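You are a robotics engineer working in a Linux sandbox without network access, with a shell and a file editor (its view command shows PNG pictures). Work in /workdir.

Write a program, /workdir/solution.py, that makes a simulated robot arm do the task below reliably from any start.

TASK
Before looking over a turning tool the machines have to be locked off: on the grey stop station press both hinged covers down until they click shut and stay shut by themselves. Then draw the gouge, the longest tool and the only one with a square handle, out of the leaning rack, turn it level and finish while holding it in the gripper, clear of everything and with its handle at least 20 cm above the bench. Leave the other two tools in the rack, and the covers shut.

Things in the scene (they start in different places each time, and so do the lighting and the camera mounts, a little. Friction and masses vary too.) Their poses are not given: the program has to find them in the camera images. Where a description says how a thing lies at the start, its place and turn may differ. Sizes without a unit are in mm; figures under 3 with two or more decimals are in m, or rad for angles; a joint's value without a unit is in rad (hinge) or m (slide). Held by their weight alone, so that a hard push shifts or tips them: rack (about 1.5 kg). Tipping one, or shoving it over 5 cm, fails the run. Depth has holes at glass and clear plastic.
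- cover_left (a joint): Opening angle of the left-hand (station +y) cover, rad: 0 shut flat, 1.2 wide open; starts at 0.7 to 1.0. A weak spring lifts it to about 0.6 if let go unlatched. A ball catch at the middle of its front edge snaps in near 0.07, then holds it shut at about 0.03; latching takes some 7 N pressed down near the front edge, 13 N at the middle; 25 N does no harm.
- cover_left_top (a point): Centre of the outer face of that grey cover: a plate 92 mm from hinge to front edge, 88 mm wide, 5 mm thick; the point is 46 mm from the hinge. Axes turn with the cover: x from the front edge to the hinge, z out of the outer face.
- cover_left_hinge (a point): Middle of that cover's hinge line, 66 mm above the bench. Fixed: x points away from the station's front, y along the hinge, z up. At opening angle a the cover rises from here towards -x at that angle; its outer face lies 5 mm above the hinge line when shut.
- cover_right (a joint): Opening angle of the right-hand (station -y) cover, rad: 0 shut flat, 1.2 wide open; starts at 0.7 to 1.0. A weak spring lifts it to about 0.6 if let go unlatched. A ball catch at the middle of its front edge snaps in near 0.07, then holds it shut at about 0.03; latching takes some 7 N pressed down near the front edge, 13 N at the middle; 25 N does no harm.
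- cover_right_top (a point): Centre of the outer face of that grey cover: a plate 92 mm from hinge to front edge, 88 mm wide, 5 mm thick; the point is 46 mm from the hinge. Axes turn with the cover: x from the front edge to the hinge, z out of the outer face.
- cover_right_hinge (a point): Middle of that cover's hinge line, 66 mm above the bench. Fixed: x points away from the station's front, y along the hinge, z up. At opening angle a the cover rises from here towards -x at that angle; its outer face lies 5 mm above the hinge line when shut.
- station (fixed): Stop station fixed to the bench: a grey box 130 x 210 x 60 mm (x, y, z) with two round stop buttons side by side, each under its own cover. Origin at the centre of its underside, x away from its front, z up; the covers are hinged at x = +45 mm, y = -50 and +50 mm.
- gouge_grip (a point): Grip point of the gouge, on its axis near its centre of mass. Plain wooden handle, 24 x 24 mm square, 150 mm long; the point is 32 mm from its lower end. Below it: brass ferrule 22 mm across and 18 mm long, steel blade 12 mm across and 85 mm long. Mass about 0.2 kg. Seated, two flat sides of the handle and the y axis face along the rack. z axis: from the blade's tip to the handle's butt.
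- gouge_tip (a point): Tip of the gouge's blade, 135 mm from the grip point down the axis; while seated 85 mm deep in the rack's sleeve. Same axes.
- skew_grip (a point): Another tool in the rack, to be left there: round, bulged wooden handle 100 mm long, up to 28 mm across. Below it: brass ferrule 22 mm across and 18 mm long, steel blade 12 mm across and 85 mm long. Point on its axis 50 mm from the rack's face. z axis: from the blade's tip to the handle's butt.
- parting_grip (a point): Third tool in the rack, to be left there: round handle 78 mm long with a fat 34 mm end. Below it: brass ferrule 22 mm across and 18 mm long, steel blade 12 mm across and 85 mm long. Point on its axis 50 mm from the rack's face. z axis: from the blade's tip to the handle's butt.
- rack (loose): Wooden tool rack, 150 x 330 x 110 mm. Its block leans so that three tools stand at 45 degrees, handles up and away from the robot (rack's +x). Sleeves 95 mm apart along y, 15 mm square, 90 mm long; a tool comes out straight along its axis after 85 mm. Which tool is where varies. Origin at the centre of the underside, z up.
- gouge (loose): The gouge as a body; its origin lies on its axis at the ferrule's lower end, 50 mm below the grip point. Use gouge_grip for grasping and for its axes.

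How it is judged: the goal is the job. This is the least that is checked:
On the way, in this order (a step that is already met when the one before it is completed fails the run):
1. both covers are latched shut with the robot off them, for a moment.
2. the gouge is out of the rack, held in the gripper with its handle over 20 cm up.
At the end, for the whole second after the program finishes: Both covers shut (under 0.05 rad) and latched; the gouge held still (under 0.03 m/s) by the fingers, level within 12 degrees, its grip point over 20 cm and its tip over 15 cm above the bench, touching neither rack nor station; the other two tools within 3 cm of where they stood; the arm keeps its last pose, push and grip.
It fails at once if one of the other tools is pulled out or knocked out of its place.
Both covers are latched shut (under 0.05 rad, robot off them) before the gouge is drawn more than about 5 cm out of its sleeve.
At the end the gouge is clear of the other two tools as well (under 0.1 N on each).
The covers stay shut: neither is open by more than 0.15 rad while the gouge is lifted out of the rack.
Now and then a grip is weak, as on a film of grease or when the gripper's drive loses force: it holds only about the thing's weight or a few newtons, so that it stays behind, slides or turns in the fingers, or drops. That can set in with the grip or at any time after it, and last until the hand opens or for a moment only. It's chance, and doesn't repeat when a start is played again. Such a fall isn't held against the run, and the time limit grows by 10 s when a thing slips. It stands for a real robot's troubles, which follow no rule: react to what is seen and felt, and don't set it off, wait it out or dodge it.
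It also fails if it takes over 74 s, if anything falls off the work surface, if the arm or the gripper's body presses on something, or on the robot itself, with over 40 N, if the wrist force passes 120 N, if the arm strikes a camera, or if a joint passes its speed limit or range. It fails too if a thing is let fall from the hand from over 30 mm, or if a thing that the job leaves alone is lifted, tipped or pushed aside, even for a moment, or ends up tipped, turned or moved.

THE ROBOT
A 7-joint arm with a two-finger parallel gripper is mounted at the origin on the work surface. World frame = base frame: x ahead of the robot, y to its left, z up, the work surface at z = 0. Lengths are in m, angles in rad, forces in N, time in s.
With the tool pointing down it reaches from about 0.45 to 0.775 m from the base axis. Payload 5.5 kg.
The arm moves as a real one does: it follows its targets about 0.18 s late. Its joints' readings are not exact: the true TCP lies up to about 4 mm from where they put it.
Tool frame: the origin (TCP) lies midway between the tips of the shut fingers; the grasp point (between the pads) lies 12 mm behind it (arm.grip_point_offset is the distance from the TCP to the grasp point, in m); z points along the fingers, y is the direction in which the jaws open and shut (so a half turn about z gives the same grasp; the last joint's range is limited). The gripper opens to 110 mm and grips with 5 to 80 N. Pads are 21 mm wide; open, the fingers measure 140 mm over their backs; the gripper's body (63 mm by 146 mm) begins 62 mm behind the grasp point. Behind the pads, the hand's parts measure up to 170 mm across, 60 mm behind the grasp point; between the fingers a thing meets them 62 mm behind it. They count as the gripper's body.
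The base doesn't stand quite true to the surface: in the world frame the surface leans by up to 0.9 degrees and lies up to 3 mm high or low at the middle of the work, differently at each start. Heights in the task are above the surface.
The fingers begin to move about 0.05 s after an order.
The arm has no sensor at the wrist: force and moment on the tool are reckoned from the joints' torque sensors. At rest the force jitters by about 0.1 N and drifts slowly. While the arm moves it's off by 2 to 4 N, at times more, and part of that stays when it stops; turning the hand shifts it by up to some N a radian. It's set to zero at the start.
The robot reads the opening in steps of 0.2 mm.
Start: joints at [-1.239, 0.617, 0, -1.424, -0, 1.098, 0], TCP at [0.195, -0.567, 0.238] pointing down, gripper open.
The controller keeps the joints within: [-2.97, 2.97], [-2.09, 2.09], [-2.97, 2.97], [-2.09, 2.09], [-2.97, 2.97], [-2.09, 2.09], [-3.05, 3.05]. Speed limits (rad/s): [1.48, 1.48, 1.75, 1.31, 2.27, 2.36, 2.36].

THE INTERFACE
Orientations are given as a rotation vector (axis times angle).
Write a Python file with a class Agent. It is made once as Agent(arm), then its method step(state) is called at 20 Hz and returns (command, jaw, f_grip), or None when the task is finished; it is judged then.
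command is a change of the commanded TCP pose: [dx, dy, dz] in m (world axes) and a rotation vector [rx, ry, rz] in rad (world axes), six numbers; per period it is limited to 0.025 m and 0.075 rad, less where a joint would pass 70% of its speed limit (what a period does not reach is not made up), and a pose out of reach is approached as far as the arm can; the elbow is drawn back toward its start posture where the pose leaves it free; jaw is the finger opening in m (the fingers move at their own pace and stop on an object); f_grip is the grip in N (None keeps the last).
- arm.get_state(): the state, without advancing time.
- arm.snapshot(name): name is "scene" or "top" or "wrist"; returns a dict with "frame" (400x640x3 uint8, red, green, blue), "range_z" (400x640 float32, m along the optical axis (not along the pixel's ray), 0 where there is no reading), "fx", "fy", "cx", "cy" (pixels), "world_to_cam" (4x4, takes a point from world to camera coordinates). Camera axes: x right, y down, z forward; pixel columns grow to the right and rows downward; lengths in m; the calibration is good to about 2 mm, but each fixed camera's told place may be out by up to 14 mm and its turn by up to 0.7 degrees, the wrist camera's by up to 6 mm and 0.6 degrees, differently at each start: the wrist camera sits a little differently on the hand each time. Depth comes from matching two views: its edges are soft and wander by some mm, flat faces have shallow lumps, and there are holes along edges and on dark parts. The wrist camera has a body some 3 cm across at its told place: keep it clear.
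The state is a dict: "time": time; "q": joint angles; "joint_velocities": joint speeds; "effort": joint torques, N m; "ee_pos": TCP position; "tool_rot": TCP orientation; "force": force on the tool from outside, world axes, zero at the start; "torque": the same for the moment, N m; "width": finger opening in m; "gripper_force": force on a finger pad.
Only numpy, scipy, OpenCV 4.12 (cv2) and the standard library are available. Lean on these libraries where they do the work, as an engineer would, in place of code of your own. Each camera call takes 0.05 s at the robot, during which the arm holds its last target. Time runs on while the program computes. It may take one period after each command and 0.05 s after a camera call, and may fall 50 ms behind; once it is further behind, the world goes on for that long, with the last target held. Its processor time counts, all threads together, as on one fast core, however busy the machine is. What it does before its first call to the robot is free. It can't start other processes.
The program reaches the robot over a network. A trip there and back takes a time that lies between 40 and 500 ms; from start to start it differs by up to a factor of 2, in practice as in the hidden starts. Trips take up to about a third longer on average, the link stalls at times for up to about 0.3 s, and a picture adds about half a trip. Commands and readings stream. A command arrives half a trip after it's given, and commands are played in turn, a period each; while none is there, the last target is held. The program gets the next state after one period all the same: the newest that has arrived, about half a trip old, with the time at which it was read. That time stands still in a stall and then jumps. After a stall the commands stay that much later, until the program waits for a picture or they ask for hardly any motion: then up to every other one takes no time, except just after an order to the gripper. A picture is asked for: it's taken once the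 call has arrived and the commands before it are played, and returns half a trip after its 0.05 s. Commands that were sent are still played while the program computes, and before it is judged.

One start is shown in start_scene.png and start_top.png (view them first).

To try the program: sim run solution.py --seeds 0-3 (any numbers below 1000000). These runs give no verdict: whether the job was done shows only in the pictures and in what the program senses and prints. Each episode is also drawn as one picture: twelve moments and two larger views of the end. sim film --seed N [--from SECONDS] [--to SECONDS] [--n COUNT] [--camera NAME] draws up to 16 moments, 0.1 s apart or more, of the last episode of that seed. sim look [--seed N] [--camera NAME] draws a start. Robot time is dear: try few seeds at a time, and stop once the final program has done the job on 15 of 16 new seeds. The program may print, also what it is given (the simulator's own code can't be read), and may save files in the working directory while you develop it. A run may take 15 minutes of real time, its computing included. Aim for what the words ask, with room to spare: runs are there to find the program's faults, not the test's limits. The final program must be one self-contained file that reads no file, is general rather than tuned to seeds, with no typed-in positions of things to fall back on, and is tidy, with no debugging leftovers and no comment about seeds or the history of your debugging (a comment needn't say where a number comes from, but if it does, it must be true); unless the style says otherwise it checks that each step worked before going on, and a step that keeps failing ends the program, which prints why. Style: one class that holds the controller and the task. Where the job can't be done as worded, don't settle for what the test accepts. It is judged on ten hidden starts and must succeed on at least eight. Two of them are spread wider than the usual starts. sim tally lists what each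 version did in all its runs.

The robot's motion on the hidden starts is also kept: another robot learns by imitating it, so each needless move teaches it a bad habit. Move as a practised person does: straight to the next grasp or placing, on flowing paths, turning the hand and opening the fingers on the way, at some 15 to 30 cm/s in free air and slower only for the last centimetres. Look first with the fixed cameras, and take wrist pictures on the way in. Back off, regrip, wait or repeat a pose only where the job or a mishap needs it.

View /workdir/start_scene.png

View /workdir/start_top.png

```bash
cd /workdir; ls -la; sim --help; nproc; python3 -c "import matplotlib; print(matplotlib.__version__)"; python3 --version
```

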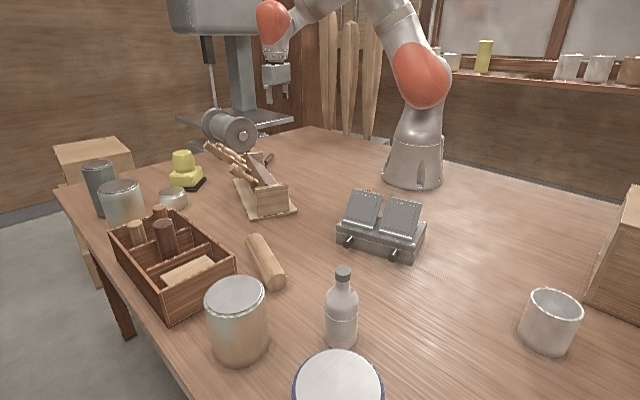

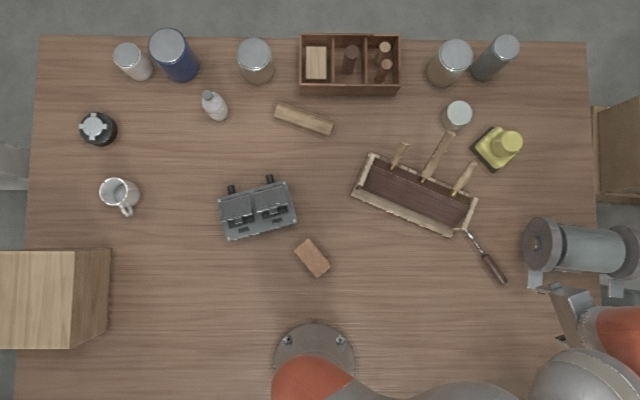

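```text
total 680
drwxr-xr-x  3 agent agent   4096 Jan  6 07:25 .
drwxr-xr-x 23 root  root    4096 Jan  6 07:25 ..
drwxr-xr-x  2 agent agent   4096 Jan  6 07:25 pics
-rw-r--r--  1 agent agent 370739 Jan  1  1970 start_scene.png
-rw-r--r--  1 agent agent 311156 Jan  1  1970 start_top.png
usage: sim [-h] {run,look,film,tally} ...

positional arguments:
  {run,look,film,tally}

options:
  -h, --help            show this help message and exit
4
Python 3.13.15
Traceback (most recent call last):
  File "<string>", line 1, in <module>
    import matplotlib; print(matplotlib.__version__)
    ^^^^^^^^^^^^^^^^^
ModuleNotFoundError: No module named 'matplotlib'
```

```bash
cd /workdir; sim run --help; sim look --help; sim film --help; sim tally; ls pics; for s in 1 2 3; do sim look --seed $s; done; ls pics
```

```text
usage: sim run [-h] [--seeds SEEDS] [--film] program

positional arguments:
  program

options:
  -h, --help     show this help message and exit
  --seeds SEEDS
  --film
usage: sim look [-h] [--seed SEED] [--camera CAMERA]

options:
  -h, --help       show this help message and exit
  --seed SEED
  --camera CAMERA
usage: sim film [-h] [--seed SEED] [--from START] [--to STOP] [--n N]
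                [--camera CAMERA]

options:
  -h, --help       show this help message and exit
  --seed SEED
  --from START
  --to STOP
  --n N
  --camera CAMERA
no runs yet
picture: /workdir/pics/look_1.png
picture: /workdir/pics/look_2.png
picture: /workdir/pics/look_3.png
look_1.png
look_2.png
look_3.png
```

View /workdir/pics/look_1.png

View /workdir/pics/look_2.png

View /workdir/pics/look_3.png

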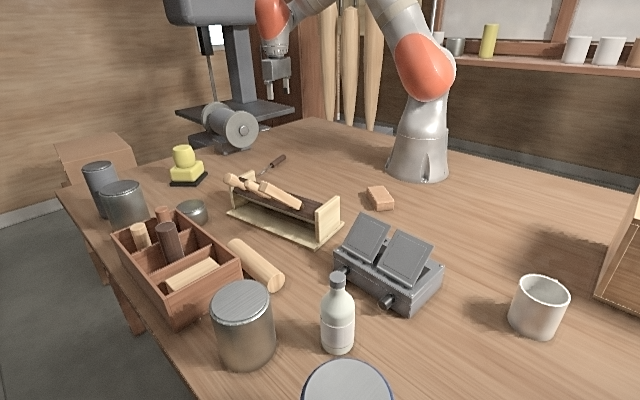

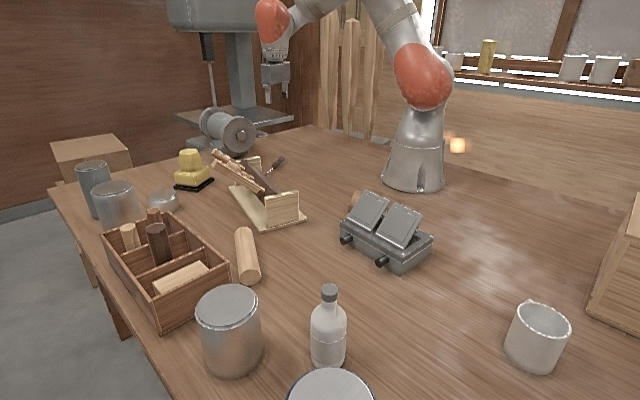

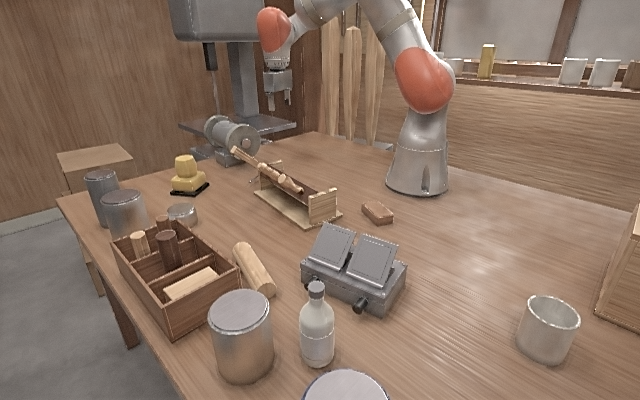

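```bash
cd /workdir; mkdir -p data dev; cat > dev/grab.py <<'E'
import numpy as np, pickle, time, os
class Agent:
    def __init__(s, arm):
        s.arm=arm
        print([a for a in dir(arm) if not a.startswith('_')], arm.grip_point_offset)
    def step(s, st):
        d={'st':st}
        for n in ('top','scene','wrist'):
            d[n]=s.arm.snapshot(n); print(n, s.arm.get_state()['time'])
        k=len([f for f in os.listdir('/workdir/data') if f.startswith('g')])
        pickle.dump(d,open(f'/workdir/data/g{k}.pkl','wb'))
        if k==0:
            print(st)
            for n in ('top','scene','wrist'):
                print(n,{a:b for a,b in d[n].items() if a not in('frame','range_z')}, np.linalg.inv(d[n]['world_to_cam']))
        return None
E
time sim run dev/grab.py --seeds 0-7; ls data pics
```

```text
seed 0: ran (1.67 s)
  peaks (forces smoothed over 0.04 s; joint_speed as a share of its limit): {'wrist_N': 0.03, 'joint_speed': 0.0}
  printed:
    ['Unreachable', 'get_state', 'grip_point_offset', 'snapshot'] 0.0125
    top 0.0917
    scene 0.2083
    wrist 0.3583
seed 1: ran (2.01 s, 0.36 s of it while the program computed)
  peaks (forces smoothed over 0.04 s; joint_speed as a share of its limit): {'wrist_N': 0.03, 'joint_speed': 0.0}
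  printed:
    ['Unreachable', 'get_state', 'grip_point_offset', 'snapshot'] 0.0125
    top 0.4583
    scene 0.575
    wrist 0.6917
seed 2: ran (2.16 s, 0.33 s of it while the program computed)
  peaks (forces smoothed over 0.04 s; joint_speed as a share of its limit): {'wrist_N': 0.03, 'joint_speed': 0.0}
  printed:
    ['Unreachable', 'get_state', 'grip_point_offset', 'snapshot'] 0.0125
    top 0.5417
    scene 0.6917
    wrist 0.8333
seed 3: ran (1.95 s, 0.27 s of it while the program computed)
  peaks (forces smoothed over 0.04 s; joint_speed as a share of its limit): {'wrist_N': 0.03, 'joint_speed': 0.0}
  printed:
    ['Unreachable', 'get_state', 'grip_point_offset', 'snapshot'] 0.0125
    top 0.3667
    scene 0.5
    wrist 0.625
    {'time': 0.0, 'q': array([-1.23899907e+00,  6.17300762e-01, -1.57936639e-07, -1.42439934e+00,
            2.79915199e-06,  1.09829745e+00,  9.50817184e-07]), 'joint_velocities': array([ 2.68543865e-04,  7.03240323e-04, -6.00524943e-04, -1.62702114e-03,
           -4.62162165e-05, -1.20819643e-03, -2.00395768e-05]), 'effort': array([-9.12954388e-01, -6.01347699e+01, -9.79151821e-01,  2.47661940e+01,
           -6.80031018e-01, -5.40338698e-03,  2.53691749e-02]), 'ee_pos': array([ 0.195455  , -0.56730025,  0.23751002]), 'tool_rot': array([ 1.82334389e+00,  2.55672690e+00, -1.45113369e-03]), 'force': array([0., 0., 0.]), 'torque': array([-0.00222847, -0.00309797, -0.00473734]), 'gripper_force': 0.0, 'width': 0.11044999999999999}
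    top {'fx': 405.9874171566124, 'fy': 405.9874171566124, 'cx': 311.94054788199855, 'cy': 196.57028261277074, 'world_to_cam': array([[ 0.01527186, -0.99987201, -0.00476793, -0.01197081],
           [-0.99692066, -0.01485962, -0.07699608,  0.48385504],
           [ 0.07691537,  0.00592912, -0.99702   ,  1.23187141],
           [ 0.        ,  0.        ,  0.        ,  1.        ]])} [[ 0.01527186 -0.99692066  0.07691537  0.38779805]
     [-0.99987201 -0.01485962  0.00592912 -0.01208329]
     [-0.00476793 -0.07699608 -0.99702     1.2653983 ]
     [ 0.          0.          0.          1.        ]]
    scene {'fx': 326.64230635686636, 'fy': 326.64230635686636, 'cx': 324.42113526004425, 'cy': 197.2504764962817, 'world_to_cam': array([[-0.69854208,  0.71543441, -0.01387695,  0.35830409],
           [ 0.33294237,  0.30779307, -0.89129838, -0.06498442],
           [-0.6333943 , -0.62722965, -0.45320484,  1.27368422],
           [ 0.        ,  0.        ,  0.        ,  1.        ]])} [[-0.69854208  0.33294237 -0.6333943   1.07867088]
     [ 0.71543441  0.30779307 -0.62722965  0.56255119]
     [-0.01387695 -0.89129838 -0.45320484  0.52429151]
     [ 0.          0.          0.          1.        ]]
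    wrist {'fx': 334.22743258631255, 'fy': 334.22743258631255, 'cx': 319.9485724453501, 'cy': 198.15744037970353, 'world_to_cam': array([[-9.44959910e-01, -3.27186136e-01,  1.30017098e-05,
            -9.52228645e-03],
           [-3.14187407e-01,  9.07428830e-01,  2.79032601e-01,
             5.40273073e-01],
           [-9.13073965e-02,  2.63670536e-01, -9.60281629e-01,
             5.48060086e-01],
           [ 0.00000000e+00,  0.00000000e+00,  0.00000000e+00,
             1.00000000e+00]])} [[-9.44959910e-01 -3.14187407e-01 -9.13073965e-02  2.10790757e-01]
     [-3.27186136e-01  9.07428830e-01  2.63670536e-01 -6.37882219e-01]
     [ 1.30017098e-05  2.79032601e-01 -9.60281629e-01  3.75538355e-01]
     [ 0.00000000e+00  0.00000000e+00  0.00000000e+00  1.00000000e+00]]
seed 4: ran (2.12 s, 0.33 s of it while the program computed)
  peaks (forces smoothed over 0.04 s; joint_speed as a share of its limit): {'wrist_N': 0.04, 'joint_speed': 0.0}
  printed:
    ['Unreachable', 'get_state', 'grip_point_offset', 'snapshot'] 0.0125
    top 0.4417
    scene 0.6167
    wrist 0.7833
seed 5: ran (2.07 s, 0.29 s of it while the program computed)
  peaks (forces smoothed over 0.04 s; joint_speed as a share of its limit): {'wrist_N': 0.02, 'joint_speed': 0.0}
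  printed:
    ['Unreachable', 'get_state', 'grip_point_offset', 'snapshot'] 0.0125
    top 0.4167
    scene 0.575
    wrist 0.7333
seed 6: ran (2.56 s, 0.56 s of it while the program computed)
  peaks (forces smoothed over 0.04 s; joint_speed as a share of its limit): {'wrist_N': 0.02, 'joint_speed': 0.0}
  printed:
    ['Unreachable', 'get_state', 'grip_point_offset', 'snapshot'] 0.0125
    top 0.6833
    scene 0.85
    wrist 1.2167
seed 7: ran (1.9 s, 0.17 s of it while the program computed)
  peaks (forces smoothed over 0.04 s; joint_speed as a share of its limit): {'wrist_N': 0.03, 'joint_speed': 0.0}
  printed:
    ['Unreachable', 'get_state', 'grip_point_offset', 'snapshot'] 0.0125
    top 0.1167
    scene 0.425
    wrist 0.575
8 run
data:
g0.pkl
g1.pkl
g2.pkl
g3.pkl
g4.pkl
g5.pkl
g6.pkl
g7.pkl

pics:
look_1.png
look_2.png
look_3.png

real	1m21.560s
user	0m0.108s
sys	0m0.243s
```

```bash
cd /workdir; cat > dev/u.py <<'E'
import numpy as np, pickle, cv2
def load(n): return pickle.load(open(f'/workdir/data/{n}.pkl','rb'))
def cloud(s):
    z=s['range_z']; v,u=np.mgrid[:400,:640]
    P=np.stack([(u-s['cx'])/s['fx']*z,(v-s['cy'])/s['fy']*z,z],-1)
    T=np.linalg.inv(s['world_to_cam']); return P@T[:3,:3].T+T[:3,3], z>0
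def hm(s,lo=-.01,hi=.25):
    P,ok=cloud(s); im=cv2.applyColorMap(np.clip((P[...,2]-lo)/(hi-lo)*255,0,255).astype(np.uint8),cv2.COLORMAP_TURBO); im[~ok]=0; return im
E
cat > dev/v1.py <<'E'
from u import *
rows=[]
for k in range(8):
    d=load(f'g{k}'); s=d['top']
    c=lambda im: cv2.resize(im[80:300,150:550],None,fx=1.2,fy=1.2,interpolation=cv2.INTER_CUBIC)
    rows.append(np.hstack([c(s['frame'][...,::-1]),c(hm(s))]))
cv2.imwrite('../pics/a.png',np.hstack([np.vstack(rows[:4]),np.vstack(rows[4:])]))
d=load('g0')
cv2.imwrite('../pics/b.png',np.vstack([np.hstack([d[n]['frame'][...,::-1],hm(d[n])]) for n in('top','scene','wrist')]))
E
cd dev; python3 v1.py
```

View /workdir/pics/a.png

View /workdir/pics/b.png

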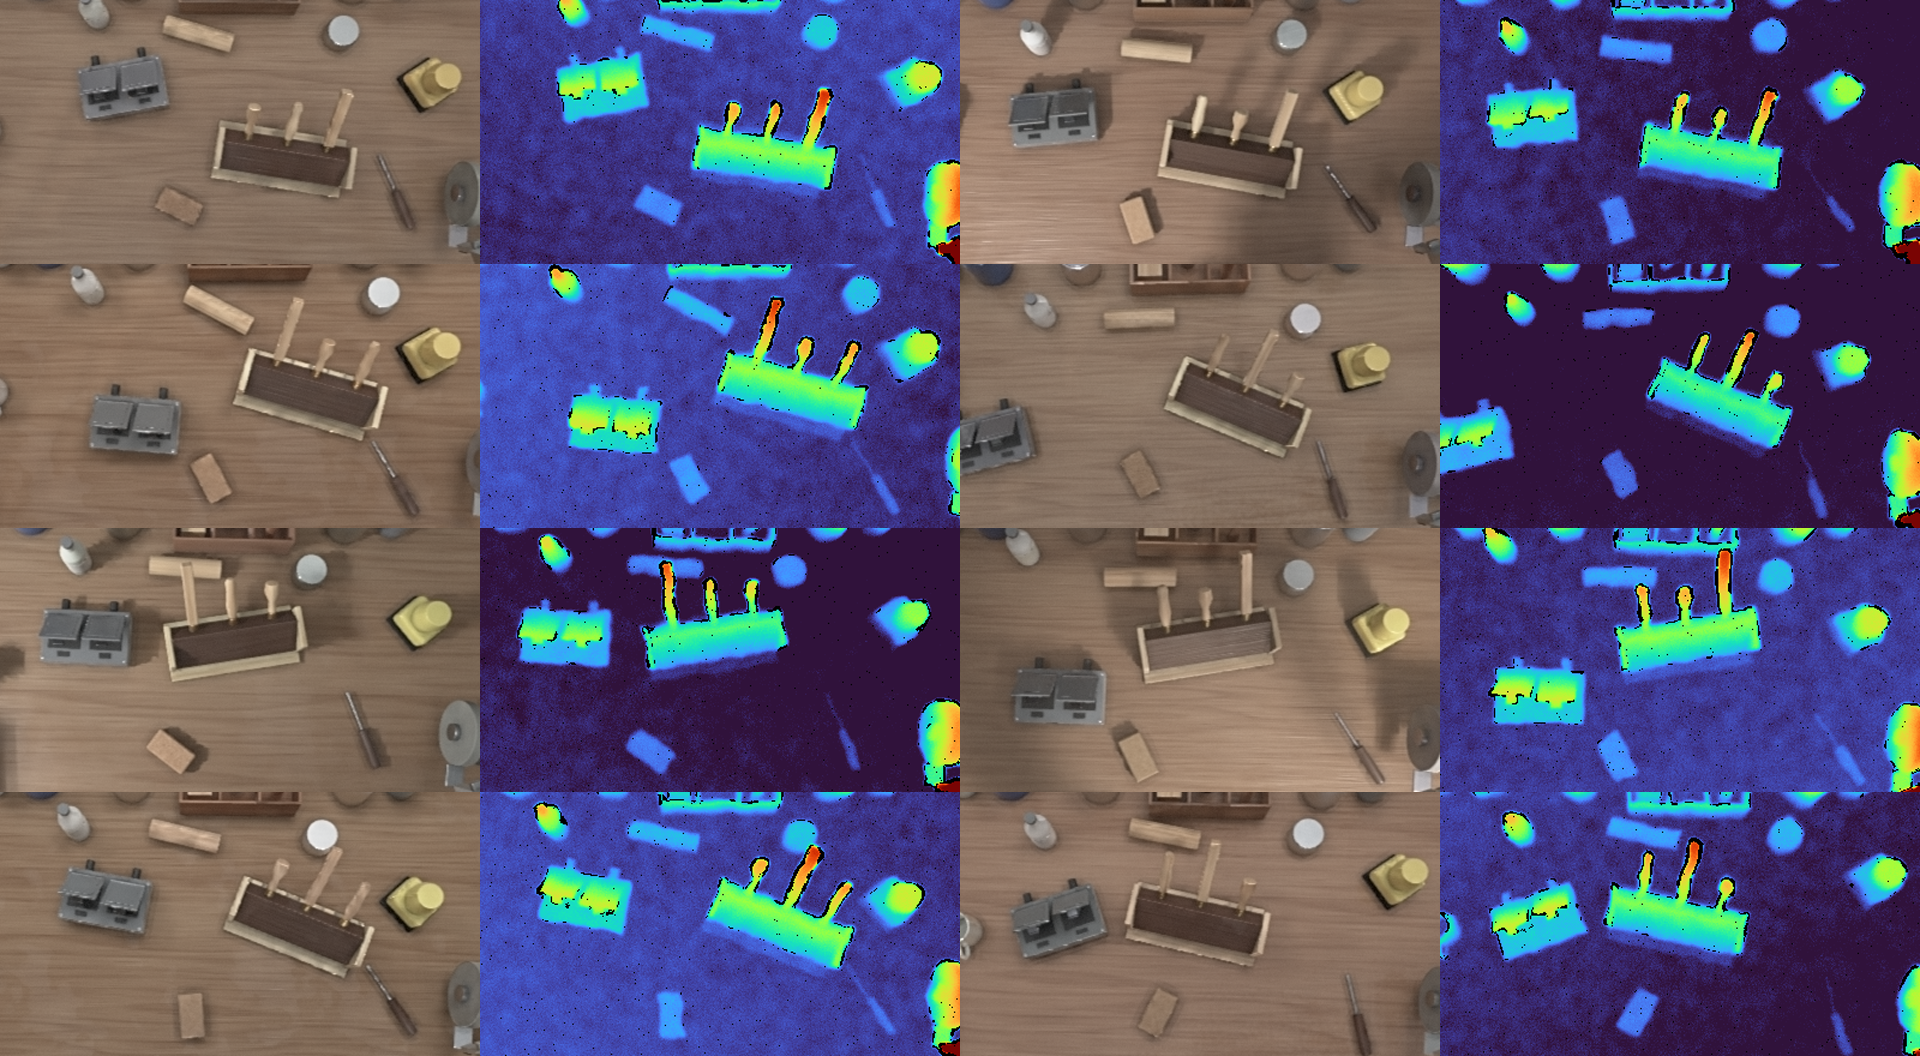

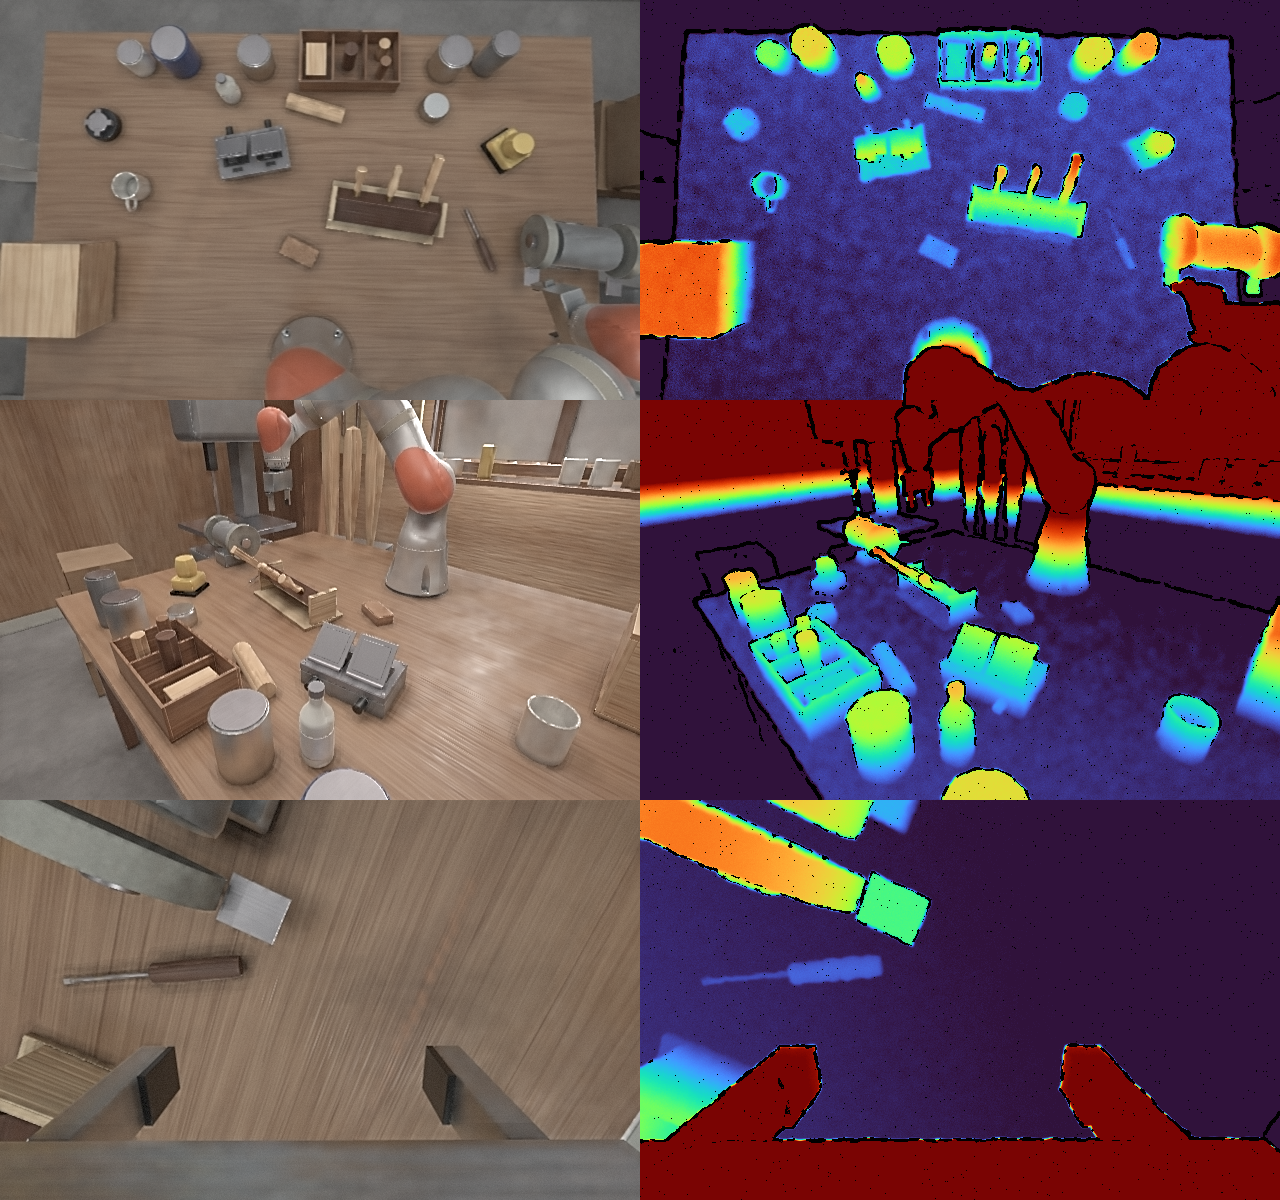

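```bash
cd /workdir/dev; cat >> u.py <<'E'
from scipy.spatial.transform import Rotation as Rot
def plane(P):
    m=np.abs(P[:,2])<.04; 
    for t in(.04,.015,.006,.005):
        A=np.c_[P[m,:2],np.ones(m.sum())]; c=np.linalg.lstsq(A,P[m,2],rcond=None)[0]
        m=np.abs(P[:,2]-P[:,:2]@c[:2]-c[2])<t
    return c
def scat(xy,col,lim,sc,grid=.01):
    (x0,x1),(y0,y1)=lim; W=int((x1-x0)*sc);H=int((y1-y0)*sc); im=np.full((H,W,3),255,np.uint8)
    for g in np.arange(np.ceil(x0/grid),x1/grid): 
        u=int((g*grid-x0)*sc); cv2.line(im,(u,0),(u,H),(0,0,255) if g==0 else (170,)*3 if g%5==0 else (228,)*3)
    for g in np.arange(np.ceil(y0/grid),y1/grid): 
        v=int((y1-g*grid)*sc); cv2.line(im,(0,v),(W,v),(0,0,255) if g==0 else (170,)*3 if g%5==0 else (228,)*3)
    u=((xy[:,0]-x0)*sc).astype(int); v=((y1-xy[:,1])*sc).astype(int); m=(u>=0)&(u<W)&(v>=0)&(v<H)
    im[v[m],u[m]]=np.broadcast_to(col,(len(u),3))[m]; return im
E
cat > v2.py <<'E'
from u import *
ims=[]
for k in range(8):
    d=load(f'g{k}'); P,ok=cloud(d['top']); P=P[ok]; c=plane(P[(P[:,0]>.15)&(P[:,0]<.8)&(abs(P[:,1])<.6)][::7])
    w=d['wrist']; W,ok=cloud(w); W=W[ok]; R=Rot.from_rotvec(d['st']['tool_rot']).as_matrix()
    T=np.linalg.inv(w['world_to_cam'])
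    cw=plane(W[::7])
    L=(W-d['st']['ee_pos'])@R; L=L[(L[:,2]<.02)&(abs(L[:,0])<.05)]
    print(k,'top plane',c.round(4),'wrist',cw.round(4),'cam',((T[:3,3]-d['st']['ee_pos'])@R).round(4),Rot.from_matrix(R.T@T[:3,:3]).as_rotvec().round(4))
    if k<4: ims.append(np.vstack([scat(L[:,[1,2]],0,((-.09,.09),(-.1,.02)),2600),scat(L[:,[0,2]],0,((-.09,.09),(-.1,.02)),2600),scat(L[:,[1,0]],0,((-.09,.09),(-.05,.05)),2600)]))
cv2.imwrite('../pics/a.png',np.hstack(ims))
ims=[]
for k in (0,2):
    d=load(f'g{k}'); P,ok=cloud(d['top']); P=P[ok]; c=plane(P[(P[:,0]>.15)&(P[:,0]<.8)&(abs(P[:,1])<.6)][::7]); P[:,2]-=P[:,:2]@c[:2]+c[2]
    m=(P[:,2]>.05)&(P[:,2]<.12)&(P[:,0]>.3)&(P[:,0]<.64)&(P[:,1]<0.02)&(P[:,1]>-.42)
    r=cv2.minAreaRect(P[m,:2].astype(np.float32)); print(r)
    a=np.radians((r[2]+45)%90-45); Q=(P-[*r[0],0])@Rot.from_euler('z',a).as_matrix(); Q=Q[(abs(Q[:,1])<.2)]
    col=cv2.applyColorMap(np.clip(Q[:,2]*1000,0,255).astype(np.uint8),cv2.COLORMAP_TURBO)[:,0]
    ims.append(np.hstack([cv2.erode(scat(Q[abs(Q[:,1])<.14][:,[0,2]],0,((-.15,.25),(-.1,.3)),1500),np.ones((2,2))),cv2.erode(scat(Q[:,:2],col,((-.15,.25),(-.2,.2)),1500),np.ones((2,2)))]))
cv2.imwrite('../pics/b.png',np.vstack(ims))
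E
python3 v2.py
```

View /workdir/pics/a.png

View /workdir/pics/b.png

```text
0 top plane [ 0.0108 -0.0053 -0.002 ] wrist [ 0.0168  0.0133 -0.0043] cam [-0.0719 -0.0085 -0.1379] [-0.2231  0.2234 -1.5608]
1 top plane [0.0046 0.0132 0.0049] wrist [-0.0032  0.0136 -0.0024] cam [-0.0719 -0.0085 -0.1379] [-0.2231  0.2234 -1.5608]
2 top plane [-0.0139  0.0092 -0.0034] wrist [-0.0127  0.0071  0.0088] cam [-0.072  -0.0085 -0.1379] [-0.2231  0.2234 -1.5608]
3 top plane [-0.0055  0.0083  0.0109] wrist [0.0056 0.0179 0.0057] cam [-0.0719 -0.0085 -0.1379] [-0.2231  0.2234 -1.5608]
4 top plane [-0.001   0.0123 -0.0051] wrist [-0.0025  0.017  -0.0024] cam [-0.0719 -0.0085 -0.1379] [-0.2231  0.2234 -1.5608]
5 top plane [-0.0133 -0.0006 -0.008 ] wrist [-0.0094  0.0058  0.0053] cam [-0.072  -0.0085 -0.1379] [-0.2231  0.2234 -1.5608]
6 top plane [-0.0084 -0.0044  0.0074] wrist [-0.0103  0.0115  0.015 ] cam [-0.0719 -0.0085 -0.1379] [-0.2231  0.2234 -1.5608]
7 top plane [ 0.015   0.0111 -0.011 ] wrist [0.0015 0.0221 0.0054] cam [-0.072  -0.0085 -0.1379] [-0.2231  0.2234 -1.5608]
((0.5116105079650879, -0.23679311573505402), (0.3471594452857971, 0.24651552736759186), 82.21996307373047)
((0.588905394077301, -0.1182364821434021), (0.11297130584716797, 0.2964026629924774), 9.765196800231934)
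```

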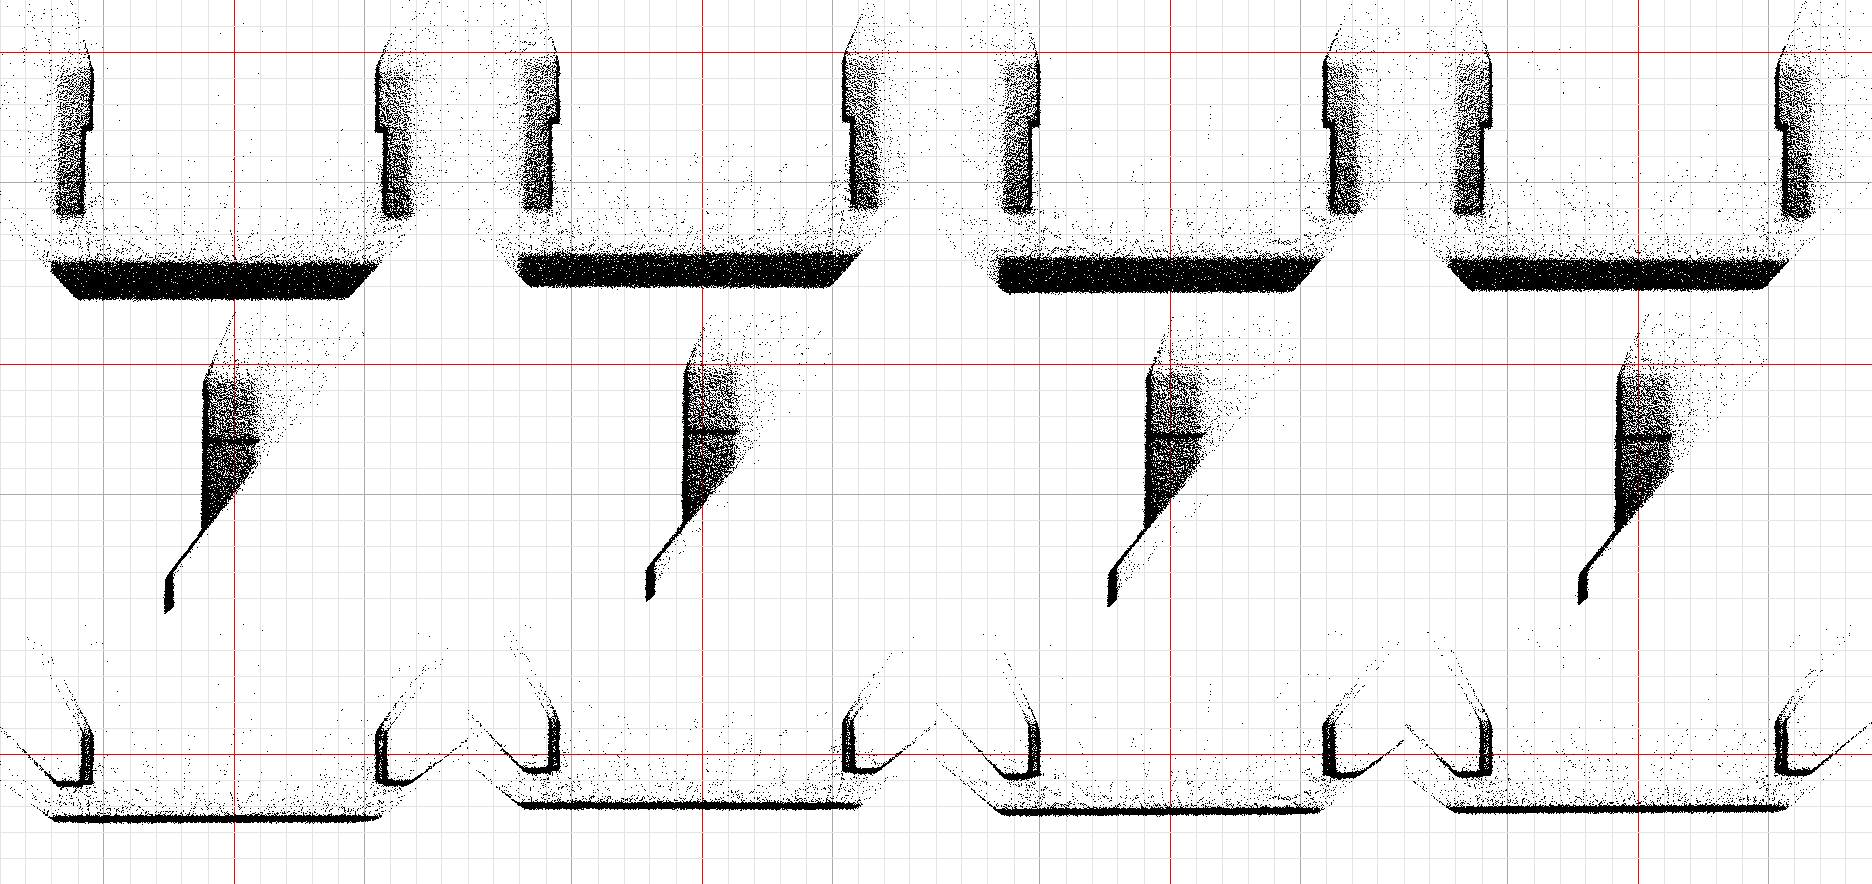

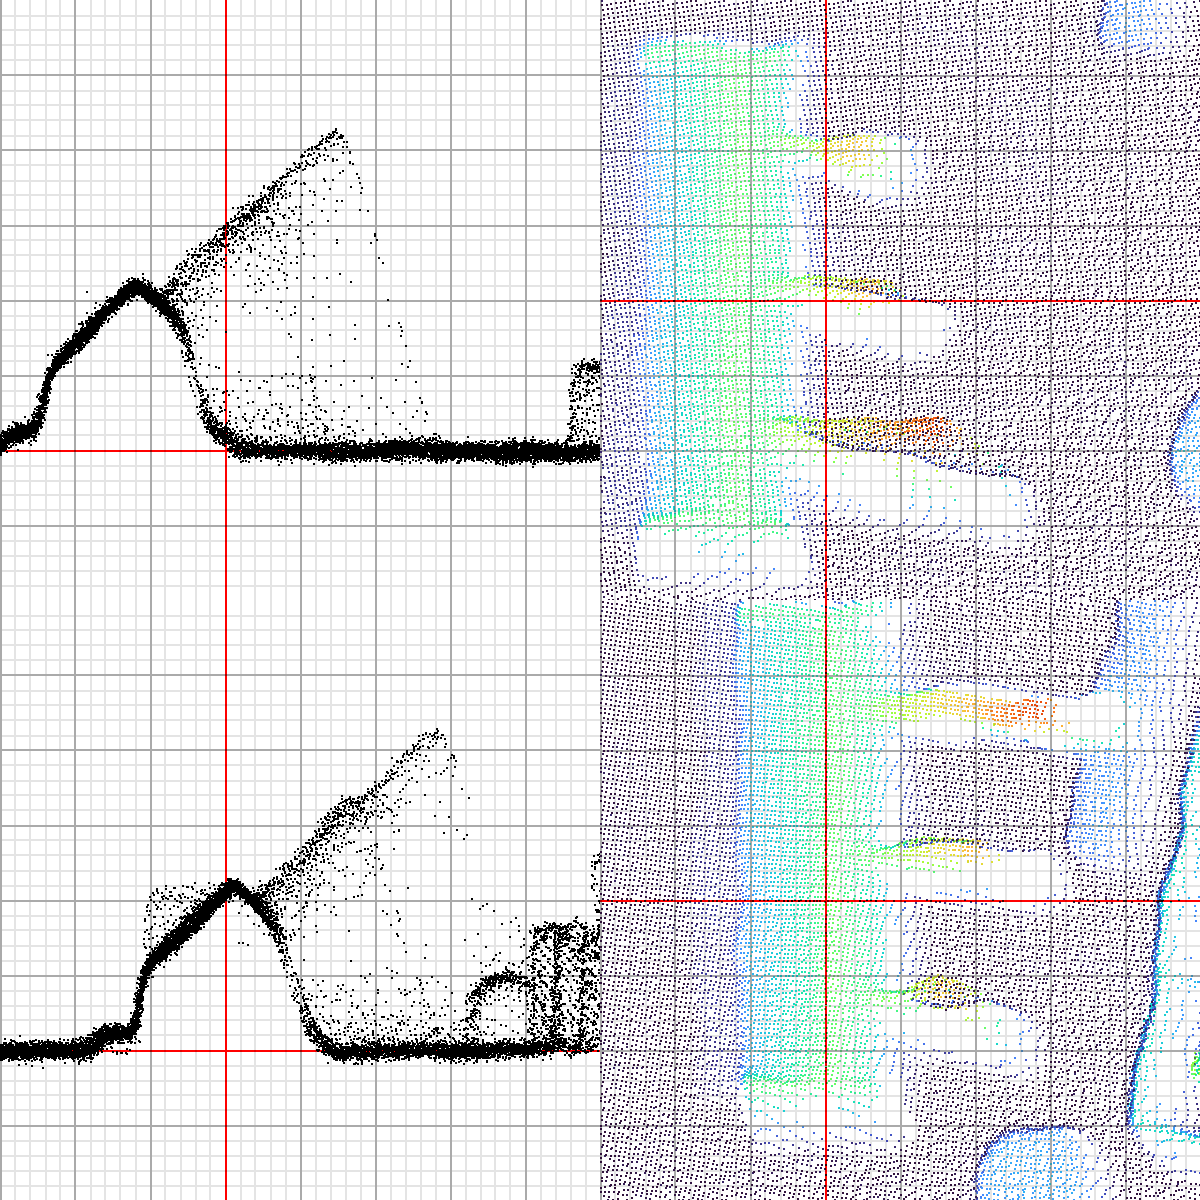

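```bash
cd /workdir/dev; cat > core.py <<'E'
"""Shut the stop station's covers, then draw the gouge from its rack and hold it level."""
import cv2
import numpy as np
from scipy.interpolate import BPoly
from scipy.ndimage import gaussian_filter1d
from scipy.optimize import least_squares
from scipy.spatial.transform import Rotation, Slerp

cv2.setNumThreads(1)

PERIOD = 0.05
UP = np.array([0.0, 0.0, 1.0])
UPPER_ARM, FOREARM, SHOULDER_Z, WRIST_TO_TCP = 0.42, 0.40, 0.36, 0.284
JOINT_SPEEDS = np.array([1.48, 1.48, 1.75, 1.31, 2.27, 2.36, 2.36])
FREE_SPEED, TURN_SPEED, ACCELERATION = 0.28, 0.9, 0.7
CELL = 0.005
MAP_ORIGIN, MAP_SHAPE = np.array([0.15, -0.75]), (170, 300)


class Agent:
    def __init__(self, arm):
        self.arm = arm
        self.state = None
        self.target = None
        self.jaw, self.grip = 0.11, 20.0
        self.script = self.task()

    def step(self, state):
        self.state = state
        if self.target is None:
            self.target = self.hand()
        pose = next(self.script, None)
        if pose is None:
            return None
        shift = pose[:3, 3] - self.target[:3, 3]
        turn = Rotation.from_matrix(pose[:3, :3] @ self.target[:3, :3].T).as_rotvec()
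        self.target = pose
        return np.r_[shift, turn], self.jaw, self.grip

    @staticmethod
    def pose(position=(0, 0, 0), rotvec=(0, 0, 0)):
        pose = np.eye(4)
        pose[:3, :3] = Rotation.from_rotvec(rotvec).as_matrix()
        pose[:3, 3] = position
        return pose

    @staticmethod
    def local(frame, points):
        return (points - frame[:3, 3]) @ frame[:3, :3]

    def hand(self):
        return self.pose(self.state["ee_pos"], self.state["tool_rot"])

    @staticmethod
    def joints(poses):
        """Joint angles for TCP poses with the elbow up, as it is at the start."""
        poses = np.reshape(poses, (-1, 4, 4))
        wrist = poses[:, :3, 3] - WRIST_TO_TCP * poses[:, :3, 2] - SHOULDER_Z * UP
        span = np.linalg.norm(wrist, axis=1)
        bend = np.arccos(np.clip((span**2 - UPPER_ARM**2 - FOREARM**2) / (2 * UPPER_ARM * FOREARM), -1, 1))
        swing = np.arctan2(wrist[:, 1], wrist[:, 0])
        lean = np.arccos(wrist[:, 2] / span) - np.arctan2(FOREARM * np.sin(bend), UPPER_ARM + FOREARM * np.cos(bend))
        forearm = Rotation.from_euler("ZY", np.c_[swing, lean + bend])
        hand = (forearm.inv() * Rotation.from_matrix(poses[:, :3, :3])).as_euler("ZYZ")
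        return np.c_[swing, lean, np.zeros_like(lean), -bend, hand]

    def curve(self, start, end, via=(), speed=FREE_SPEED, turn_by=1.0):
        s = np.linspace(0, 1, 61)
        controls = np.array([start[:3, 3], *via, end[:3, 3]])
        u = np.clip(s / turn_by, 0, 1)
        poses = np.tile(np.eye(4), (len(s), 1, 1))
        poses[:, :3, 3] = BPoly(controls[:, None], [0, 1])(s)
        poses[:, :3, :3] = Slerp([0, 1], Rotation.from_matrix([start[:3, :3], end[:3, :3]]))(u * u * (3 - 2 * u)).as_matrix()
        return poses, np.full(len(s), speed)

    def follow(self, *legs):
        poses = np.concatenate([legs[0][0][:1]] + [p[1:] for p, _ in legs])
        speed = np.concatenate([v[1:] for _, v in legs])
        rotations = Rotation.from_matrix(poses[:, :3, :3])
        shift = np.linalg.norm(np.diff(poses[:, :3, 3], axis=0), axis=1)
        turn = (rotations[1:] * rotations[:-1].inv()).magnitude()
        joint_time = (np.abs(np.diff(np.unwrap(self.joints(poses), axis=0), axis=0)) / (0.55 * JOINT_SPEEDS)).max(axis=1)
        length = np.maximum(np.hypot(shift, 0.15 * turn), 1e-7)
        limit = length / np.maximum.reduce([shift / speed, turn / TURN_SPEED, joint_time, length])
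        v = np.r_[0, np.minimum(limit[1:], limit[:-1]), 0]
        for i in range(len(length)):
            v[i + 1] = min(v[i + 1], np.sqrt(v[i]**2 + 2 * ACCELERATION * length[i]))
        for i in reversed(range(len(length))):
            v[i] = min(v[i], np.sqrt(v[i + 1]**2 + 2 * ACCELERATION * length[i]))
        times = np.r_[0, np.cumsum(2 * length / (v[1:] + v[:-1]))]
        ticks = np.linspace(0, times[-1], int(times[-1] / PERIOD) + 2)[1:]
        out = np.tile(np.eye(4), (len(ticks), 1, 1))
        out[:, :3, 3] = np.transpose([np.interp(ticks, times, c) for c in poses[:, :3, 3].T])
        out[:, :3, :3] = Slerp(times, rotations)(ticks).as_matrix()
        yield from out

    def hold(self, seconds):
        for _ in range(round(seconds / PERIOD)):
            yield self.target

    def look(self, camera):
        shot = self.arm.snapshot(camera)
        z = shot["range_z"]
        kernel = np.ones((3, 3), np.uint8)
        step = cv2.dilate(z, kernel) - cv2.erode(np.where(z > 0, z, np.float32(9)), kernel)
        v, u = np.nonzero((z > 0) & (step < 0.025 * z))
        z = z[v, u]
        points = np.c_[(u - shot["cx"]) / shot["fx"] * z, (v - shot["cy"]) / shot["fy"] * z, z]
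        return self.local(shot["world_to_cam"], points)

    def bench_frame(self, points):
        points = points[::11]
        points = points[(points[:, 0] > 0.15) & (points[:, 0] < 0.85) & (np.abs(points[:, 1]) < 0.6)]
        terms = np.c_[points[:, :2], np.ones(len(points))]
        plane = np.zeros(3)
        for band in (0.04, 0.015, 0.007, 0.005):
            near = np.abs(points[:, 2] - terms @ plane) < band
            plane = np.linalg.lstsq(terms[near], points[near, 2], rcond=None)[0]
        return self.pose((0, 0, plane[2]), (plane[1], -plane[0], 0))

    @staticmethod
    def height_map(points):
        cells = np.floor((points[:, :2] - MAP_ORIGIN) / CELL).astype(int)
        inside = np.all((cells >= 0) & (cells < MAP_SHAPE), axis=1) & (points[:, 2] < 0.3)
        heights = np.full(MAP_SHAPE, np.nan)
        np.fmax.at(heights, tuple(cells[inside].T), points[inside, 2])
        return heights

    @staticmethod
    def patch(xs, ys, low, high, step=0.015):
        x, y = np.meshgrid(*(np.linspace(a, b, round((b - a) / step) + 1) for a, b in (xs, ys)))
        return np.c_[x.ravel(), y.ravel(), np.full(x.size, low), np.full(x.size, high)]

    def station_template(self):
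        p = self.patch
        return np.vstack([
            p((-0.058, -0.045), (-0.097, 0.097), 0.052, 0.08), p((0.058, 0.058), (-0.097, 0.097), 0.052, 0.08),
            p((0.0, 0.015), (-0.085, -0.015), 0.085, 0.15), p((0.0, 0.015), (0.015, 0.085), 0.085, 0.15),
            p((-0.075, -0.075), (-0.1, 0.1), -0.01, 0.03), p((0.078, 0.078), (-0.1, 0.1), -0.01, 0.045),
            p((-0.06, 0.06), (-0.115, -0.115), -0.01, 0.03), p((-0.06, 0.06), (0.115, 0.115), -0.01, 0.03)])

    def rack_template(self):
        p = self.patch
        rows = [p((x, x), (-0.14, 0.14), 0.107 - abs(x), 0.115 - abs(x), 0.02) for x in (-0.045, -0.03, -0.015, 0.0)]
        rows += [p((-0.085, -0.085), (-0.14, 0.14), -0.01, 0.025, 0.02)]
        rows += [p((-0.05, 0.03), (y, y), -0.01, 0.03) for y in (-0.175, 0.175)]
        rows += [p((0.03, 0.075), (y, y), 0.105, 0.18) for y in (-0.095, 0.0, 0.095)]
        rows += [p((0.06, 0.09), (y, y), -0.01, 0.05) for y in (-0.0475, 0.0475)]
        return np.vstack(rows)

    def match(self, heights, template, centre_heights):
        def best(centres, yaws):
            costs = []
            for yaw in yaws:
                offsets = template[:, :2] @ np.array([[np.cos(yaw), np.sin(yaw)], [-np.sin(yaw), np.cos(yaw)]])
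                i, j = (((centres[:, None, k] + offsets[:, k] - MAP_ORIGIN[k]) / CELL).astype(int).clip(0, MAP_SHAPE[k] - 1) for k in (0, 1))
                h = heights[i, j]
                miss = np.maximum(template[:, 2] - h, h - template[:, 3]).clip(0, 0.02) / 0.02
                costs.append(np.where(np.isnan(h), 0.3, miss).mean(axis=1))
            k, n = np.unravel_index(np.argmin(costs), np.shape(costs))
            return centres[n], yaws[k], costs[k][n]

        coarse = heights[::2, ::2]
        cells = np.argwhere((coarse > centre_heights[0]) & (coarse < centre_heights[1]))
        centre, yaw, _ = best(MAP_ORIGIN + (2 * cells + 0.5) * CELL, np.radians(np.arange(-72, 73, 6)))
        centre, yaw, cost = best(centre + self.patch((-0.012, 0.012), (-0.012, 0.012), 0, 0, 0.003)[:, :2], yaw + np.radians(np.arange(-6, 7)))
        return self.pose((*centre, 0), yaw * UP), cost

    def survey(self):
        points = self.look("top")
        self.bench = self.bench_frame(points)
        points = self.local(self.bench, points)
        heights = self.height_map(points)
        self.station, c1 = self.match(heights, self.station_template(), (0.05, 0.15))
        self.rack, c2 = self.match(heights, self.rack_template(), (0.095, 0.125))
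        p = self.local(self.rack, points)
        p = p[(p[:, 0] > 0.10) & (p[:, 0] < 0.15) & (np.abs(p[:, 2] - p[:, 0] - 0.08) < 0.025)]
        counts = [np.sum(np.abs(p[:, 1] - y) < 0.025) for y in (-0.095, 0, 0.095)]
        self.slot = (-0.095, 0, 0.095)[np.argmax(counts)]
        print("station", self.station[:2, 3].round(3), round(np.degrees(np.arctan2(self.station[1,0],self.station[0,0]))), round(c1, 3), "rack", self.rack[:2, 3].round(3), round(np.degrees(np.arctan2(self.rack[1,0],self.rack[0,0]))), round(c2, 3), counts)

    def task(self):
        self.survey()
        down = lambda tilt: (0, np.pi - tilt, 0)
        view = self.station @ self.pose((0.03, 0, 0.21), down(0))
        a, b = self.target[:3, 3], view[:3, 3]
        self.jaw = 0.085
        yield from self.follow(self.curve(self.target, view, [a + (0.1, 0.1, 0.09), b + (0, -0.15, 0.08)]))
        self.look("wrist")
        yield from self.hold(0.5)
        self.look("wrist")
        grasp = self.rack @ self.pose((0.055, self.slot, 0.128), down(0.26))
        view = grasp @ self.pose((-0.025, 0, -0.10))
        a, b = self.target[:3, 3], view[:3, 3]
        self.jaw = 0.07
        yield from self.follow(self.curve(self.target, view, [a + (0, 0, 0.07), b + (0, 0, 0.07)]))
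        self.look("wrist")
        yield from self.hold(0.5)
        self.look("wrist")
        self.look("top"); self.look("scene")
E
cat > hook.py <<'E'

import pickle as _pk, time as _tm
_Base = Agent
class _Arm:
    def __init__(s, arm): s.arm = arm; s.shots = []; s.grip_point_offset = arm.grip_point_offset
    def get_state(s): return s.arm.get_state()
    def snapshot(s, n):
        r = s.arm.snapshot(n); s.shots.append((n, r, s.arm.get_state())); return r
class Agent(_Base):
    def __init__(s, arm):
        s._log = []; super().__init__(_Arm(arm))
    def step(s, st):
        try: r = super().step(st)
        except Exception:
            import traceback; print(traceback.format_exc()); r = None
        s._log.append((st, s.target.copy(), s.jaw))
        if r is None:
            name = 'r%06d' % (int(_tm.time() * 1000) % 1000000); print('log', name)
            _pk.dump({'log': s._log, 'shots': s.arm.shots}, open(f'/workdir/data/{name}.pkl', 'wb'))
        return r
E
cat > t1.py <<'E'
from u import *
import core, time
class A:
    def __init__(s,d): s.d=d
    def snapshot(s,n): return s.d[n]
for k in range(8):
    d=load(f'g{k}'); a=core.Agent(A(d)); t=time.process_time(); a.survey(); print(time.process_time()-t)
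a=core.Agent(A(d)); print(a.joints(a.pose(d['st']['ee_pos'],d['st']['tool_rot'])))
n=0
while a.step(d['st']) is not None: n+=1
print(n*.05)
E
python3 t1.py
```

```text
station [0.612 0.186] 14 0.034 rack [ 0.452 -0.221] -8 0.023 [np.int64(88), np.int64(2), np.int64(0)]
7.957279998000001
station [0.452 0.186] -5 0.025 rack [ 0.542 -0.238] -16 0.028 [np.int64(11), np.int64(0), np.int64(91)]
5.577065956
station [0.576 0.282] 0 0.032 rack [ 0.582 -0.082] 10 0.036 [np.int64(0), np.int64(6), np.int64(94)]
6.342079836
station [0.59  0.236] -11 0.035 rack [ 0.536 -0.247] -21 0.036 [np.int64(10), np.int64(131), np.int64(0)]
3.0437066590000015
station [0.56  0.255] 3 0.024 rack [ 0.462 -0.184] -12 0.026 [np.int64(83), np.int64(0), np.int64(4)]
1.8067973520000002
station [0.436 0.423] 12 0.031 rack [ 0.518 -0.205] -25 0.032 [np.int64(0), np.int64(90), np.int64(3)]
2.4118693729999983
station [0.446 0.227] 1 0.026 rack [ 0.596 -0.127] 11 0.028 [np.int64(127), np.int64(0), np.int64(9)]
0.9060681549999998
station [0.532 0.272] 21 0.025 rack [ 0.55  -0.075] -12 0.04 [np.int64(0), np.int64(101), np.int64(2)]
1.0380986939999985
[[-1.23900089e+00  6.16753943e-01  0.00000000e+00 -1.42392035e+00
   9.05828984e-07  1.09932506e+00 -3.95923248e-07]]
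station [0.532 0.272] 21 0.025 rack [ 0.55  -0.075] -12 0.04 [np.int64(0), np.int64(101), np.int64(2)]
6.7
```

```bash
cd /workdir/dev; env | grep -i thread; OMP_NUM_THREADS=1 OPENBLAS_NUM_THREADS=1 python3 -m cProfile -s tottime t1.py | head -40
```

```bash
cd /workdir; cat dev/core.py dev/hook.py > dev/try.py; time sim run dev/try.py --seeds 10-12
```

```text
station [0.612 0.186] 14 0.034 rack [ 0.452 -0.221] -8 0.023 [np.int64(88), np.int64(2), np.int64(0)]
1.238924503
station [0.452 0.186] -5 0.025 rack [ 0.542 -0.238] -16 0.028 [np.int64(11), np.int64(0), np.int64(91)]
0.24408527099999988
station [0.576 0.282] 0 0.032 rack [ 0.582 -0.082] 10 0.036 [np.int64(0), np.int64(6), np.int64(94)]
0.3787622449999999
station [0.59  0.236] -11 0.035 rack [ 0.536 -0.247] -21 0.036 [np.int64(10), np.int64(131), np.int64(0)]
0.9369034260000002
station [0.56  0.255] 3 0.024 rack [ 0.462 -0.184] -12 0.026 [np.int64(83), np.int64(0), np.int64(4)]
0.4035966660000003
station [0.436 0.423] 12 0.031 rack [ 0.518 -0.205] -25 0.032 [np.int64(0), np.int64(90), np.int64(3)]
0.2628856199999996
station [0.446 0.227] 1 0.026 rack [ 0.596 -0.127] 11 0.028 [np.int64(127), np.int64(0), np.int64(9)]
1.07457533
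station [0.532 0.272] 21 0.025 rack [ 0.55  -0.075] -12 0.04 [np.int64(0), np.int64(101), np.int64(2)]
1.539582631
[[-1.23900089e+00  6.16753943e-01  0.00000000e+00 -1.42392035e+00
   9.05828984e-07  1.09932506e+00 -3.95923248e-07]]
station [0.532 0.272] 21 0.025 rack [ 0.55  -0.075] -12 0.04 [np.int64(0), np.int64(101), np.int64(2)]
6.7
         661823 function calls (645031 primitive calls) in 9.350 seconds

   Ordered by: internal time

   ncalls  tottime  percall  cumtime  percall filename:lineno(function)
       33    3.189    0.097    3.189    0.097 core.py:47(local)
       36    0.803    0.022    1.523    0.042 core.py:152(best)
      366    0.707    0.002    0.870    0.002 _index_tricks_impl.py:344(__getitem__)
       15    0.657    0.044    4.267    0.284 core.py:101(look)
     1048    0.406    0.000    0.406    0.000 {method 'read' of '_io.BufferedReader' objects}
    98/95    0.346    0.004    0.370    0.004 {built-in method _imp.create_dynamic}
     2052    0.319    0.000    0.576    0.000 core.py:156(<genexpr>)
        8    0.233    0.029    0.233    0.029 {built-in method _pickle.load}
        9    0.214    0.024    0.320    0.036 core.py:121(height_map)
     2057    0.198    0.000    0.213    0.000 _methods.py:98(_clip)
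     3778    0.163    0.000    0.163    0.000 {built-in method numpy.array}
      528    0.144    0.000    0.144    0.000 {built-in method marshal.loads}
     2026    0.111    0.000    0.111    0.000 {method 'astype' of 'numpy.ndarray' objects}
     1341    0.093    0.000    0.093    0.000 {method 'reduce' of 'numpy.ufunc' objects}
       33    0.091    0.003    0.091    0.003 {method 'nonzero' of 'numpy.ndarray' objects}
```

```text
seed 10: ran (9.91 s, 0.62 s of it while the program computed)
  peaks (forces smoothed over 0.04 s; joint_speed as a share of its limit): {'wrist_N': 1.86, 'joint_speed': 0.38}
  printed:
    station [0.582 0.205] -7 0.031 rack [ 0.446 -0.221] -18 0.025 [np.int64(6), np.int64(0), np.int64(83)]
    log r119892
seed 11: ran (9.22 s, 0.78 s of it while the program computed)
  peaks (forces smoothed over 0.04 s; joint_speed as a share of its limit): {'wrist_N': 3.14, 'joint_speed': 0.4}
  printed:
    station [0.406 0.186] 12 0.017 rack [ 0.562 -0.134] -12 0.035 [np.int64(7), np.int64(0), np.int64(77)]
    log r117103
seed 12: ran (9.82 s, 0.5 s of it while the program computed)
  peaks (forces smoothed over 0.04 s; joint_speed as a share of its limit): {'wrist_N': 3.18, 'joint_speed': 0.4}
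  printed:
    station [0.536 0.322] 19 0.031 rack [ 0.556 -0.017] 4 0.036 [np.int64(0), np.int64(95), np.int64(6)]
    log r119700
seed 10 drawn, picture: /workdir/pics/film_11_10.png
seed 11 drawn, picture: /workdir/pics/film_11_11.png
seed 12 drawn, picture: /workdir/pics/film_11_12.png
3 run

real	1m11.972s
user	0m0.039s
sys	0m0.021s
```

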